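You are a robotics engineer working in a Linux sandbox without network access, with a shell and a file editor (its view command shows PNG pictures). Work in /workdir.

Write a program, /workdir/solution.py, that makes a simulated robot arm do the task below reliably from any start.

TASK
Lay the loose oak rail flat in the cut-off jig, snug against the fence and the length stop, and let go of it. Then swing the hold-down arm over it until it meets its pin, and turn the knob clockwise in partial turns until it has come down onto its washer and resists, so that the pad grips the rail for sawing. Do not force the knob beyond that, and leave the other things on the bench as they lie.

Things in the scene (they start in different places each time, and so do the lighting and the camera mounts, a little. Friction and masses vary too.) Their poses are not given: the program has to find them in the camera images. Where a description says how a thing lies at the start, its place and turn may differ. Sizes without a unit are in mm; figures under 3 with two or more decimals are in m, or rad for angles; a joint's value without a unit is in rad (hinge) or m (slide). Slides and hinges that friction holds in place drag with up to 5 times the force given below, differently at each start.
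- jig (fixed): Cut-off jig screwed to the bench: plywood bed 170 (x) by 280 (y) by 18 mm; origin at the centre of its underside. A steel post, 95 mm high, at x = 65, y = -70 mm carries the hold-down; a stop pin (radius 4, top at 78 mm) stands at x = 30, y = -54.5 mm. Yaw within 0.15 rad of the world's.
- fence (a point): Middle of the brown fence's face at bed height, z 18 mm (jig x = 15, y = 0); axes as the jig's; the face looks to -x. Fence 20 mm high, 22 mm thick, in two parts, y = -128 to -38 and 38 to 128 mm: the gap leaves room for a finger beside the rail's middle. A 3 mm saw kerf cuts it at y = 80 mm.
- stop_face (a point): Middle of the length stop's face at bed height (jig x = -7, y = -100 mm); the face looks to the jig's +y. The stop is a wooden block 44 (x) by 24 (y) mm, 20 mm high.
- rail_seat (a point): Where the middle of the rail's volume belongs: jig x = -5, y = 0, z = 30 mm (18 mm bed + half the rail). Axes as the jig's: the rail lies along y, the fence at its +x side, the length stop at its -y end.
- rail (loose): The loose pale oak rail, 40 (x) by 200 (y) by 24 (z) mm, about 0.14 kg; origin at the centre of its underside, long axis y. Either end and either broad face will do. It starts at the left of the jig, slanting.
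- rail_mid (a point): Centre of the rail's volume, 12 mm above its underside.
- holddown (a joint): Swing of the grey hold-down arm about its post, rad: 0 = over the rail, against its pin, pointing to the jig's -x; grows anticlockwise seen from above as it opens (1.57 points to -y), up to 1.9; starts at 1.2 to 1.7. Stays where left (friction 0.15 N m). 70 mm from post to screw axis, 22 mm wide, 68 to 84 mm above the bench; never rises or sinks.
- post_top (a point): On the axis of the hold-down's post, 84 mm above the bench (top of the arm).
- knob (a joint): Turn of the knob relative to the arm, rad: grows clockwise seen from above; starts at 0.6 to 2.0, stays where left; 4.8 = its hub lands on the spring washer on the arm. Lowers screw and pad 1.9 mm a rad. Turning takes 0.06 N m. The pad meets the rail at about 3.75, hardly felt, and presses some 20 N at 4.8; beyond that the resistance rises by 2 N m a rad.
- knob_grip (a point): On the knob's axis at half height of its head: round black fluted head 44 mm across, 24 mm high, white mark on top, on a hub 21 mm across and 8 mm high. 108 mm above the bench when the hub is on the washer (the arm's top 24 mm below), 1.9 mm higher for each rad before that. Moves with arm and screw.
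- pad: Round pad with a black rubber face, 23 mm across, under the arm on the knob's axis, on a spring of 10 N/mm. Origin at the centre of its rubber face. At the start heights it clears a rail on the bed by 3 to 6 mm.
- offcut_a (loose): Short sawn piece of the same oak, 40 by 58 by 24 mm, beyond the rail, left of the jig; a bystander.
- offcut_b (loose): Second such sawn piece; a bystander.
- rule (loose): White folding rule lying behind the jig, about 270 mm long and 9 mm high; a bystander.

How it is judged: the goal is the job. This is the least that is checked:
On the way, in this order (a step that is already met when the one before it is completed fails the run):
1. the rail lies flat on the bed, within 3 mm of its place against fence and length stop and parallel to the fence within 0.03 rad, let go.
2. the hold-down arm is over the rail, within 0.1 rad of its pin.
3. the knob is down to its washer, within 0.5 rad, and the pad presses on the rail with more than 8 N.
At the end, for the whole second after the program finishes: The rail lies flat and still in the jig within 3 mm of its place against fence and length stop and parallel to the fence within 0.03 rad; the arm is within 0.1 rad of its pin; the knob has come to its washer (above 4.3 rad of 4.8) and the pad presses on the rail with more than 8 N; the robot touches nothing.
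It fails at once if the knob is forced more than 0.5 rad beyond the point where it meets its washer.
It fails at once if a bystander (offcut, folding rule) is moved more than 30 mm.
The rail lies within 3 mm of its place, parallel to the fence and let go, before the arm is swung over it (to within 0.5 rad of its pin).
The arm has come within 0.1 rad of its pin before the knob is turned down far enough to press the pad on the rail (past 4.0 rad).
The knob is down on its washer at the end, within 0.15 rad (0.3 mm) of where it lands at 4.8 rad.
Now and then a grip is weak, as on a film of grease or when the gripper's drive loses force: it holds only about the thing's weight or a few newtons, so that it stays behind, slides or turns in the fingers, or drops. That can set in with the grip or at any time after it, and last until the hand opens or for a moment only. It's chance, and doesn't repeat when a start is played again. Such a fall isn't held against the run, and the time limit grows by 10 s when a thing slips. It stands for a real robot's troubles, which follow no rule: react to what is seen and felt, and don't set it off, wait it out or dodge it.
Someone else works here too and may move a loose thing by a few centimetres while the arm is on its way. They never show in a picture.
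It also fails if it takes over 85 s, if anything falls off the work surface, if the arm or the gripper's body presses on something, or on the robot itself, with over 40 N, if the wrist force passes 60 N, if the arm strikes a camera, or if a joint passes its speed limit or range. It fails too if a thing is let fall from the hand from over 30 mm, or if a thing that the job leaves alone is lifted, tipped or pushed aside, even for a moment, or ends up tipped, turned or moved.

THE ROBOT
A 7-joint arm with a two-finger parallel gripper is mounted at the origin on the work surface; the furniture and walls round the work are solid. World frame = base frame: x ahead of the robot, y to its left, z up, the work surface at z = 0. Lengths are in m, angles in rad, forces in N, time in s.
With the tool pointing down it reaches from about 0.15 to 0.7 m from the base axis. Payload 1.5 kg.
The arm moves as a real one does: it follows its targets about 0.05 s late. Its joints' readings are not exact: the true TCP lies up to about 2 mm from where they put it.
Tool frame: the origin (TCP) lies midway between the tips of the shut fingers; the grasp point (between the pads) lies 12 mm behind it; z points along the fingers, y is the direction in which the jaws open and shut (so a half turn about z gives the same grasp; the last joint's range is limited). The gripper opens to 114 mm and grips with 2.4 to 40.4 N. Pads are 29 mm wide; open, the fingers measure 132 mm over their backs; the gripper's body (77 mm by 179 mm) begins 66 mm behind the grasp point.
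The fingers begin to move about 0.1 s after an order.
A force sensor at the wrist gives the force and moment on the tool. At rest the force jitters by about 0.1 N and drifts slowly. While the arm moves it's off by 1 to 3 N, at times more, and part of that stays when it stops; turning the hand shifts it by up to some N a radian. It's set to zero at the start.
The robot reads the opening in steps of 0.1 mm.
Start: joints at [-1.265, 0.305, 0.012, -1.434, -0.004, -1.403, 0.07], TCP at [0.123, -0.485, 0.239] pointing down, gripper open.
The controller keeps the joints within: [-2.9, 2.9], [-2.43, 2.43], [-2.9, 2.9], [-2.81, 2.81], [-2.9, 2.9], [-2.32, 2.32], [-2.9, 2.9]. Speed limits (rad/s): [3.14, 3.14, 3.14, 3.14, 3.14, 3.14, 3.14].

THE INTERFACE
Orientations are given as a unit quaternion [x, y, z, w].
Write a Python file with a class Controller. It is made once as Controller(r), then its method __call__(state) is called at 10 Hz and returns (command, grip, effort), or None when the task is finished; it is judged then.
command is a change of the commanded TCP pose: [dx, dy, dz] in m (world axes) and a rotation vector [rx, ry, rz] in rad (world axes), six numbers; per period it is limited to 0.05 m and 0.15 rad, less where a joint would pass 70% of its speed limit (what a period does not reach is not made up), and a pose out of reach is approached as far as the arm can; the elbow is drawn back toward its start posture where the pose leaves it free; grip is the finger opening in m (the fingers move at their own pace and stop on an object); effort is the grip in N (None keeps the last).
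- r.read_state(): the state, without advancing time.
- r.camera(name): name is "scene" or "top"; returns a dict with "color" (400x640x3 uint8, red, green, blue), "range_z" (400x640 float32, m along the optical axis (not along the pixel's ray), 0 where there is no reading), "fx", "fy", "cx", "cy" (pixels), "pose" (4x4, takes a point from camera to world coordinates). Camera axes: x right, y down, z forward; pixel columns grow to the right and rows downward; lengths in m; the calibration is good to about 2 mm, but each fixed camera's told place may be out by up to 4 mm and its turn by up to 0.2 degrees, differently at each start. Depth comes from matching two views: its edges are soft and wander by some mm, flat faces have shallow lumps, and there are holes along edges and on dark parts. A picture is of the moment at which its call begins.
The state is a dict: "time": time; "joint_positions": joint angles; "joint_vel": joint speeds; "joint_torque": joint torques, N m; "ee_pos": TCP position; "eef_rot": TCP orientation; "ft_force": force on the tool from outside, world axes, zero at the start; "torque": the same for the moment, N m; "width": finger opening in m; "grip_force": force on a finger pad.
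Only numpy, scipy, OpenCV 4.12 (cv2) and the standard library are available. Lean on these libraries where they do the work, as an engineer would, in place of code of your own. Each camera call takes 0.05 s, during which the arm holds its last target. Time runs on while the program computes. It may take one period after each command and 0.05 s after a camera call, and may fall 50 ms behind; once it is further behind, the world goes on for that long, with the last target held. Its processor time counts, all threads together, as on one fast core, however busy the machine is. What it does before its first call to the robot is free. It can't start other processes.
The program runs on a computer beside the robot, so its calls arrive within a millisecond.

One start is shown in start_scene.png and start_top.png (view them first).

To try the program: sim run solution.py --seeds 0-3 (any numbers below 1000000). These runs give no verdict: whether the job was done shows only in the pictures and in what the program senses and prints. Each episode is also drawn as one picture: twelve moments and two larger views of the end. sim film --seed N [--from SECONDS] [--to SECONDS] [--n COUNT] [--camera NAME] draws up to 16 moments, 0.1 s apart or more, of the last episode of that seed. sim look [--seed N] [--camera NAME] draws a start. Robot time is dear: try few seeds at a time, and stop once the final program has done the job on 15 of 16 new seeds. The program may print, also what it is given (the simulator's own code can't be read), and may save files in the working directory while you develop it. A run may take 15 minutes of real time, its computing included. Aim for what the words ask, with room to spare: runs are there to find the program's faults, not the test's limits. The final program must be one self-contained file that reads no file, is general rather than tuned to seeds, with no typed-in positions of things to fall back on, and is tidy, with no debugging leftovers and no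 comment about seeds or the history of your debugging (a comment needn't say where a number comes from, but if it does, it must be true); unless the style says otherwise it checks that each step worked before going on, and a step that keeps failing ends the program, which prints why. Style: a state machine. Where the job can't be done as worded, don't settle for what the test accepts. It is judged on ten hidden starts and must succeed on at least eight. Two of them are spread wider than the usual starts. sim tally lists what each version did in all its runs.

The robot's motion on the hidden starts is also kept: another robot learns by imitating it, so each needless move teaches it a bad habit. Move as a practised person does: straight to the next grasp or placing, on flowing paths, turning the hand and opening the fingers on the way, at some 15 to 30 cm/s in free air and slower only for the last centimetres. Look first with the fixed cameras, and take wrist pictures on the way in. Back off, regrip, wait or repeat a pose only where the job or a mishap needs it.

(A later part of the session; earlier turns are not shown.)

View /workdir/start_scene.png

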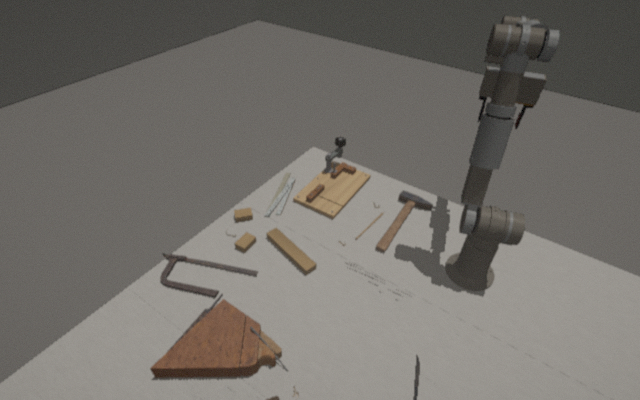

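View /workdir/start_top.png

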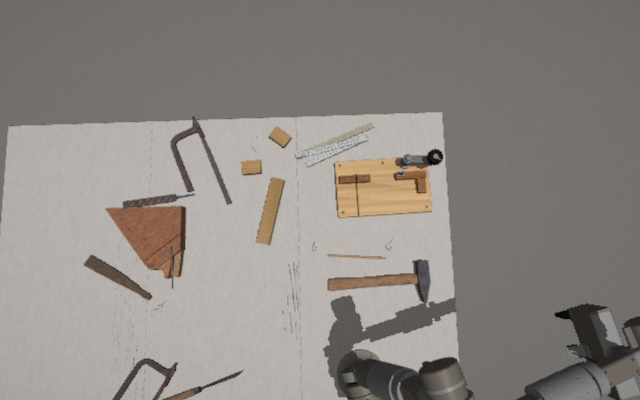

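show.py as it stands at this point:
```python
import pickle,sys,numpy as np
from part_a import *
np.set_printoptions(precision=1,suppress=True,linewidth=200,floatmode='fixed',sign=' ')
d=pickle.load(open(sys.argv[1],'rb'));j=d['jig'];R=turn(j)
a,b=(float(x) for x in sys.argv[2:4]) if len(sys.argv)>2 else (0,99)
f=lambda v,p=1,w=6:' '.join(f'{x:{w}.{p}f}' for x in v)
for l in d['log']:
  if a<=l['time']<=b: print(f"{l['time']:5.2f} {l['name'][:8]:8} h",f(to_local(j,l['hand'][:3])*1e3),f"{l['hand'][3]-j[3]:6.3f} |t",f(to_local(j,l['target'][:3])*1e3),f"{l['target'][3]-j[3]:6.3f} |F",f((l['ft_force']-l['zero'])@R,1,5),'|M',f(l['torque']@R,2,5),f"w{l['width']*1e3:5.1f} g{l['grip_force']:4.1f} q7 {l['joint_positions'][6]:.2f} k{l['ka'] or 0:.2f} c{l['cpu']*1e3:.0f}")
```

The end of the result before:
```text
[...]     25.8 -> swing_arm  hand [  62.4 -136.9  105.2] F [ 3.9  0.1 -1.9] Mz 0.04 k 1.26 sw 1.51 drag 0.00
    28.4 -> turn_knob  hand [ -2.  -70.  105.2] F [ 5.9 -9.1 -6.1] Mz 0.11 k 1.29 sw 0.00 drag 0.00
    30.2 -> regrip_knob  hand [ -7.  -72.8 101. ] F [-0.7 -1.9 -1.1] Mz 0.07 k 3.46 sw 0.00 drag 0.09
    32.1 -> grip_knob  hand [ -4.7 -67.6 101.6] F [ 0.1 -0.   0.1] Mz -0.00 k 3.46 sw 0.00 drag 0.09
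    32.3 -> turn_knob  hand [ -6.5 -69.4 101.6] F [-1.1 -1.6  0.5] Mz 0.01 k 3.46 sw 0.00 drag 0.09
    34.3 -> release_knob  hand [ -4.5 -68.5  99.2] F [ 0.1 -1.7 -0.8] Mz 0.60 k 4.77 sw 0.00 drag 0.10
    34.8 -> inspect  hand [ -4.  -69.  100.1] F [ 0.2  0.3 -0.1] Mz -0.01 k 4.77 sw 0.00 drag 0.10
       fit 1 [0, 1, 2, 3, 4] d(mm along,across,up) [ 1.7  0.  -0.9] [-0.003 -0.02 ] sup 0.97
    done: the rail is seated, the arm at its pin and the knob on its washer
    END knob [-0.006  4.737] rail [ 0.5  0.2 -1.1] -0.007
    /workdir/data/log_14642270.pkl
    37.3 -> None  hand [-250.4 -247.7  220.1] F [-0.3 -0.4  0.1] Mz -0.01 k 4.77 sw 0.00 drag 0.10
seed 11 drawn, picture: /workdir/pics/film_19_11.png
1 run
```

```bash
cd /workdir; python3 show.py data/log_14529097.pkl 10.3 12.2 | cut -c1-165; echo; python3 show.py data/log_14642270.pkl 11.9 13.5 | cut -c1-165; echo;  python3 show.py data/log_14642270.pkl 16.1 17.5 | cut -c1-165; echo;  python3 show.py data/log_14642270.pkl 20.3 22.2 | cut -c1-165; sim tally
```

```text
10.41 carry_ra h  -27.7   55.9   60.2 -1.562 |t  -27.7   34.9   59.4 -1.571 |F  -0.8   4.8  -0.4 |M  0.55  0.01  0.01 w 39.8 g35.0 q7 1.63 k1.37 c0
10.51 carry_ra h  -28.4   41.4   60.0 -1.575 |t  -23.8   25.9   51.3 -1.571 |F  -1.2  -0.6  -0.6 |M -0.08 -0.01 -0.01 w 39.8 g35.0 q7 1.62 k1.37 c0
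10.61 carry_ra h  -26.2   26.4   58.0 -1.579 |t  -19.2   19.4   41.6 -1.571 |F  -0.9   0.4   1.6 |M -0.02  0.07  0.00 w 39.8 g35.0 q7 1.60 k1.37 c0
10.71 carry_ra h  -20.0   18.8   49.3 -1.583 |t  -15.8   15.4   34.4 -1.571 |F   0.3  -0.8   0.7 |M -0.05 -0.13 -0.01 w 39.8 g35.0 q7 1.59 k1.37 c0
10.81 carry_ra h  -20.8   15.0   38.8 -1.578 |t  -13.4   12.6   29.2 -1.571 |F  -1.8  -0.7  -0.0 |M -0.02  0.09 -0.00 w 39.8 g35.0 q7 1.58 k1.37 c0
10.91 carry_ra h  -16.9   12.2   31.7 -1.577 |t  -11.8   10.8   25.7 -1.571 |F  -1.5  -0.7  -0.5 |M -0.01 -0.02 -0.01 w 39.8 g35.0 q7 1.58 k1.37 c0
11.01 seat_rai h  -13.3   11.0   28.2 -1.571 |t   -9.3    9.6   26.2 -1.571 |F  -0.8   0.6   2.7 |M  0.31 -0.00  0.00 w 39.8 g35.0 q7 1.57 k1.37 c0
11.11 seat_rai h  -10.7   11.0   28.2 -1.565 |t   -6.8    7.8   27.2 -1.571 |F  -1.8  -0.7   4.7 |M  0.24  0.12  0.07 w 39.8 g35.0 q7 1.57 k1.37 c0
11.21 seat_rai h   -8.7   11.1   28.2 -1.566 |t   -4.3    6.6   28.2 -1.571 |F  -3.2   0.8   4.2 |M  0.37  0.25  0.05 w 39.8 g35.0 q7 1.57 k1.37 c1
11.31 seat_rai h   -5.7    8.9   28.3 -1.568 |t   -1.8    5.3   28.7 -1.571 |F  -1.4   0.4   2.5 |M  0.32  0.07  0.03 w 39.8 g35.0 q7 1.58 k1.37 c0
11.41 seat_rai h   -4.9    7.4   28.3 -1.575 |t    0.7    4.6   29.7 -1.571 |F  -3.4   1.4   3.4 |M  0.55  0.41  0.02 w 39.8 g35.0 q7 1.58 k1.37 c0
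11.51 seat_rai h   -5.0    7.3   28.4 -1.575 |t    1.8    4.4   30.7 -1.571 |F  -6.8   2.7   4.5 |M  0.71  1.08  0.02 w 39.8 g35.0 q7 1.58 k1.37 c0
11.61 seat_rai h   -5.0    7.2   28.5 -1.575 |t   -2.2    6.6   31.7 -1.575 |F  -7.7   2.7   3.4 |M  0.71  1.27  0.00 w 39.8 g35.0 q7 1.59 k1.37 c0
11.71 seat_rai h   -5.0    7.1   28.5 -1.575 |t   -6.2    7.9   32.8 -1.575 |F  -6.8   1.7   3.5 |M  0.62  1.12  0.02 w 39.8 g35.0 q7 1.59 k1.37 c0
11.81 seat_rai h   -5.0    6.5   28.8 -1.575 |t   -8.1    8.2   33.0 -1.574 |F  -2.4   0.3   0.9 |M  0.27  0.30  0.04 w 39.8 g35.0 q7 1.59 k1.37 c0
11.91 find_rai h   -5.6    5.2   30.5 -1.580 |t   -8.1    8.2   33.0 -1.574 |F  -0.8  -0.7   0.0 |M -0.01 -0.02  0.01 w 39.8 g35.0 q7 1.60 k1.37 c1
12.01 find_rai h   -7.4    4.9   31.5 -1.581 |t   -8.1    8.2   33.0 -1.574 |F  -1.0  -0.3  -0.1 |M -0.02  0.04 -0.01 w 39.8 g35.0 q7 1.60 k1.37 c0
12.11 find_rai h   -6.8    5.1   32.8 -1.581 |t   -8.1    8.2   36.4 -1.574 |F  -0.8  -0.2   1.6 |M -0.01 -0.01  0.01 w 46.8 g 0.0 q7 1.61 k1.37 c0

11.99 grip_rai h   -6.2   -0.4   23.4 -1.582 |t   -5.3   -0.2   23.0 -1.579 |F  -0.2   0.1  -0.1 |M -0.01  0.01  0.01 w 57.2 g 0.0 q7 1.87 k1.26 c0
12.09 grip_rai h   -6.1   -0.6   23.4 -1.582 |t   -5.3   -0.2   23.0 -1.579 |F  -0.1  -0.0  -0.1 |M -0.03 -0.00  0.01 w 46.0 g 0.0 q7 1.87 k1.26 c0
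12.19 seat_rai h   -5.4   -0.6   23.4 -1.580 |t   -2.8   -1.6   22.2 -1.571 |F  -0.0   0.2  -0.0 |M  0.00  0.00  0.01 w 39.9 g35.0 q7 1.87 k1.26 c0
12.29 seat_rai h   -5.4   -0.6   23.4 -1.580 |t   -0.3   -2.3   23.2 -1.571 |F  -1.0   1.6   7.4 |M  0.14  0.01 -0.01 w 39.9 g35.0 q7 1.86 k1.26 c0
12.39 seat_rai h   -5.0   -1.9   22.1 -1.577 |t    2.2   -3.7   22.5 -1.571 |F  -0.7   0.2   0.1 |M  0.09  0.06  0.02 w 40.0 g12.0 q7 1.86 k1.26 c0
12.49 seat_rai h   -5.0   -3.3   21.4 -1.576 |t    4.5   -5.1   22.2 -1.571 |F  -4.2   0.3   1.0 |M  0.10  0.63 -0.01 w 40.0 g10.8 q7 1.85 k1.26 c0
12.59 seat_rai h   -5.1   -5.1   20.0 -1.576 |t    2.5   -7.6   22.0 -1.571 |F  -7.0   0.5   1.0 |M  0.11  1.26 -0.01 w 40.0 g10.8 q7 1.85 k1.26 c0
12.69 seat_rai h   -5.1   -6.5   19.5 -1.576 |t    0.0  -10.1   21.2 -1.571 |F  -8.1   0.5  -0.2 |M  0.17  1.43 -0.01 w 40.0 g10.8 q7 1.84 k1.26 c0
12.79 seat_rai h   -5.1   -8.0   19.0 -1.576 |t   -2.2  -12.6   22.2 -1.571 |F  -7.4   1.0   6.0 |M  0.15  1.27 -0.00 w 40.0 g11.6 q7 1.84 k1.26 c0
12.89 seat_rai h   -5.0   -9.5   18.9 -1.576 |t   -3.0  -15.1   22.3 -1.571 |F  -4.6   0.9   1.7 |M  0.14  0.77 -0.01 w 40.0 g 9.8 q7 1.84 k1.26 c0
12.99 seat_rai h   -5.0  -11.9   19.1 -1.575 |t   -3.0  -17.6   21.3 -1.571 |F  -3.1   0.7  -0.4 |M  0.17  0.51 -0.04 w 40.0 g10.7 q7 1.83 k1.26 c0
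13.09 seat_rai h   -4.9  -15.6   19.5 -1.575 |t   -5.7  -17.0   21.4 -1.576 |F  -3.4   0.7   0.2 |M  0.14  0.55 -0.04 w 40.0 g10.8 q7 1.83 k1.26 c0
13.19 find_rai h   -4.9  -18.2   19.9 -1.576 |t   -5.7  -17.0   21.4 -1.576 |F  -1.3  -0.0  -1.0 |M  0.06  0.25  0.01 w 40.0 g10.8 q7 1.82 k1.26 c0
13.29 find_rai h   -4.8  -18.9   21.2 -1.576 |t   -5.7  -17.0   21.4 -1.576 |F  -0.9  -0.0  -0.9 |M  0.02  0.12  0.01 w 40.0 g10.8 q7 1.82 k1.26 c0
13.39 find_rai h   -3.7  -18.9   22.0 -1.578 |t   -5.7  -17.0   24.4 -1.576 |F  -0.0   0.1  -0.2 |M -0.00 -0.02  0.00 w 46.9 g 0.0 q7 1.82 k1.26 c0
13.49 find_rai h   -4.5  -19.0   23.3 -1.580 |t   -5.7  -17.0   33.2 -1.576 |F  -0.1  -0.5  -0.1 |M -0.01  0.00  0.02 w 57.7 g 0.0 q7 1.82 k1.26 c1

16.14 grip_rai h   -6.6   -1.0   23.5 -1.574 |t   -5.5   -0.5   23.0 -1.570 |F   0.1  -0.1  -0.0 |M -0.01 -0.00  0.00 w 46.0 g 0.0 q7 1.86 k1.26 c0
16.24 seat_rai h   -5.4   -0.9   23.5 -1.574 |t   -3.0   -1.9   22.5 -1.571 |F   0.1   0.2   0.5 |M  0.00 -0.00  0.00 w 39.9 g35.0 q7 1.86 k1.26 c0
16.34 seat_rai h   -5.4   -0.9   23.4 -1.574 |t   -0.5   -3.5   23.5 -1.571 |F  -0.2  -0.1   6.2 |M -0.09 -0.06 -0.01 w 39.9 g35.0 q7 1.86 k1.26 c1
16.44 seat_rai h   -5.3   -1.7   22.9 -1.574 |t    2.0   -3.7   23.7 -1.571 |F  -1.5   2.4   1.9 |M  0.40  0.12  0.01 w 39.9 g35.0 q7 1.85 k1.26 c1
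16.54 seat_rai h   -4.9   -2.4   22.7 -1.576 |t    4.5   -4.3   24.3 -1.571 |F  -3.8   1.8   2.7 |M  0.39  0.60 -0.00 w 39.9 g35.0 q7 1.85 k1.26 c0
16.64 seat_rai h   -5.0   -3.3   22.2 -1.576 |t    2.4   -6.8   24.8 -1.571 |F  -7.1   2.4   2.7 |M  0.38  1.15  0.01 w 39.9 g35.0 q7 1.85 k1.26 c0
16.74 seat_rai h   -5.1   -4.3   21.9 -1.576 |t    0.1   -9.3   24.4 -1.571 |F  -7.7   2.8   0.6 |M  0.50  1.29 -0.00 w 39.9 g35.0 q7 1.85 k1.26 c0
16.84 seat_rai h   -5.1   -6.1   21.2 -1.576 |t   -1.1  -11.8   24.7 -1.571 |F  -5.4   2.5   2.0 |M  0.42  0.92  0.02 w 39.9 g35.0 q7 1.84 k1.26 c0
16.94 seat_rai h   -5.0   -7.7   20.8 -1.576 |t   -1.2  -14.3   23.9 -1.571 |F  -3.2   3.0  -0.0 |M  0.48  0.61 -0.04 w 39.9 g35.0 q7 1.84 k1.26 c0
17.04 seat_rai h   -5.0  -10.2   20.9 -1.575 |t   -1.5  -16.8   22.9 -1.571 |F  -3.7   2.6  -0.7 |M  0.48  0.66 -0.07 w 39.9 g35.0 q7 1.84 k1.26 c1
17.14 seat_rai h   -5.0  -14.1   20.9 -1.575 |t   -2.0  -19.3   21.9 -1.571 |F  -4.0   2.5  -0.4 |M  0.48  0.78 -0.05 w 39.9 g35.0 q7 1.83 k1.26 c0
17.24 seat_rai h   -5.0  -17.6   20.8 -1.575 |t   -5.6  -17.0   22.0 -1.576 |F  -4.4   2.9   0.3 |M  0.49  0.82 -0.05 w 39.9 g35.0 q7 1.82 k1.26 c0
17.34 seat_rai h   -4.9  -19.4   20.8 -1.576 |t   -7.0  -15.7   21.2 -1.576 |F  -1.8   1.7  -2.8 |M  0.36  0.32  0.00 w 39.9 g35.0 q7 1.82 k1.26 c0
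17.44 find_rai h   -4.9  -19.4   21.6 -1.576 |t   -7.0  -15.7   21.2 -1.576 |F  -0.1   0.6  -1.7 |M  0.08  0.02  0.00 w 39.9 g35.0 q7 1.82 k1.26 c0

20.34 grip_rai h   -7.8   -1.9   23.5 -1.576 |t   -6.5   -1.8   23.0 -1.572 |F  -0.0   0.3  -0.1 |M -0.00 -0.00 -0.01 w 46.0 g 0.0 q7 1.86 k1.26 c0
20.44 seat_rai h   -6.6   -1.7   23.5 -1.578 |t   -4.0   -3.3   22.2 -1.571 |F   0.1  -0.1  -0.0 |M -0.02 -0.02  0.00 w 39.9 g35.0 q7 1.87 k1.26 c0
20.54 seat_rai h   -6.6   -1.7   23.4 -1.578 |t   -1.5   -4.8   23.2 -1.571 |F  -0.5  -0.0   7.1 |M -0.11 -0.06 -0.12 w 39.9 g35.0 q7 1.86 k1.26 c0
20.64 seat_rai h   -6.5   -1.8   23.5 -1.577 |t    1.0   -4.8   24.2 -1.571 |F  -2.1   2.9   6.0 |M  0.25  0.25 -0.08 w 39.9 g35.0 q7 1.86 k1.26 c0
20.74 seat_rai h   -6.1   -1.8   23.7 -1.576 |t    3.5   -4.7   25.2 -1.571 |F  -3.0   3.2   4.1 |M  0.28  0.44 -0.10 w 39.9 g35.0 q7 1.85 k1.26 c0
20.84 seat_rai h   -5.0   -1.9   23.8 -1.576 |t    5.6   -4.7   26.2 -1.571 |F  -4.8   3.1   3.6 |M  0.28  0.73 -0.12 w 39.9 g35.0 q7 1.85 k1.26 c0
20.94 seat_rai h   -5.0   -1.9   23.9 -1.576 |t    6.3   -4.4   27.2 -1.571 |F  -7.5   3.6   3.5 |M  0.38  1.19 -0.14 w 39.9 g35.0 q7 1.85 k1.26 c0
21.04 seat_rai h   -5.1   -1.9   24.0 -1.576 |t    4.1   -6.9   27.3 -1.571 |F  -7.5   3.4   1.6 |M  0.39  1.28 -0.10 w 39.9 g35.0 q7 1.85 k1.26 c0
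21.14 seat_rai h   -5.1   -1.9   24.0 -1.576 |t    1.8   -9.4   27.4 -1.571 |F  -7.5   5.0   1.8 |M  0.56  1.28 -0.14 w 39.9 g35.0 q7 1.85 k1.26 c0
21.24 seat_rai h   -5.1   -1.9   23.9 -1.576 |t    0.2  -11.2   28.4 -1.571 |F  -6.3   7.3   4.3 |M  0.80  1.13 -0.20 w 39.9 g35.0 q7 1.85 k1.26 c0
21.34 seat_rai h   -5.0   -1.9   24.3 -1.576 |t   -1.8   -7.2   28.6 -1.579 |F  -4.0   7.7   1.5 |M  1.14  0.73 -0.26 w 39.9 g35.0 q7 1.84 k1.26 c0
21.44 seat_rai h   -5.0   -1.8   24.6 -1.576 |t   -1.9   -5.3   27.9 -1.582 |F  -1.5   4.5  -1.2 |M  0.86  0.28 -0.15 w 39.9 g35.0 q7 1.85 k1.26 c0
21.54 seat_rai h   -4.9   -1.8   24.4 -1.576 |t   -1.5   -4.3   27.0 -1.582 |F  -1.0   3.2  -2.3 |M  0.65  0.18  0.00 w 39.9 g35.0 q7 1.85 k1.26 c0
21.64 seat_rai h   -4.9   -1.8   24.4 -1.576 |t   -1.6   -2.9   25.9 -1.582 |F  -1.6   3.8  -2.7 |M  0.81  0.25  0.00 w 39.9 g35.0 q7 1.85 k1.26 c0
21.74 seat_rai h   -4.9   -1.9   24.4 -1.577 |t   -2.5   -1.5   24.9 -1.580 |F  -2.6   3.7  -2.1 |M  0.84  0.45  0.11 w 39.9 g35.0 q7 1.85 k1.26 c1
21.84 seat_rai h   -4.9   -1.9   24.2 -1.577 |t   -2.5   -1.5   24.9 -1.580 |F  -2.8   3.1  -1.5 |M  0.69  0.47  0.18 w 39.9 g35.0 q7 1.86 k1.26 c0
21.94 seat_rai h   -4.9   -1.9   24.2 -1.577 |t   -2.5   -1.5   24.9 -1.580 |F  -2.6   3.3  -2.8 |M  0.65  0.45  0.25 w 39.9 g35.0 q7 1.86 k1.26 c0
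22.04 reach_kn h   -1.9   -5.5   25.5 -1.593 |t   -2.5   -1.5   28.4 -1.580 |F  -0.0   0.3   0.2 |M  0.01 -0.02 -0.01 w 46.8 g 0.0 q7 1.87 k1.26 c0
22.14 reach_kn h   -0.7   -8.2   27.1 -1.598 |t   -2.5   -1.5   38.5 -1.580 |F   0.7  -1.9   0.4 |M -0.16 -0.11 -0.01 w 57.6 g 0.0 q7 1.87 k1.26 c0
version 1, probe.py: 6 runs, on seeds 0-5; peak wrist force 0 N, highest fall 0 mm, largest shift of a thing to be left alone 0 mm
version 2, dev.py: 1 runs, on seeds 0; peak wrist force 12 N, highest fall 0 mm, largest shift of a thing to be left alone 0 mm
version 3, dev.py: 2 runs, on seeds 1-2; peak wrist force 27 N, highest fall 2 mm, largest shift of a thing to be left alone 0 mm
version 4, dev.py: 2 runs, on seeds 2-3; peak wrist force 12 N, highest fall 0 mm, largest shift of a thing to be left alone 0 mm
version 5, dev.py: 4 runs, on seeds 4-7; peak wrist force 14 N, highest fall 0 mm, largest shift of a thing to be left alone 0 mm
version 6, dev_dropmid.py: 1 runs, on seeds 8; peak wrist force 12 N, highest fall 1 mm, largest shift of a thing to be left alone 0 mm
version 7, dev_dropjig.py: 1 runs, on seeds 9; peak wrist force 13 N, highest fall 0 mm, largest shift of a thing to be left alone 0 mm
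version 8, dev_knob.py: 1 runs, on seeds 10; peak wrist force 10 N, highest fall 0 mm, largest shift of a thing to be left alone 0 mm
version 9, dev_seat.py: 1 runs, on seeds 11; peak wrist force 12 N, highest fall 0 mm, largest shift of a thing to be left alone 0 mm
The program as it stands hasn't run.
```

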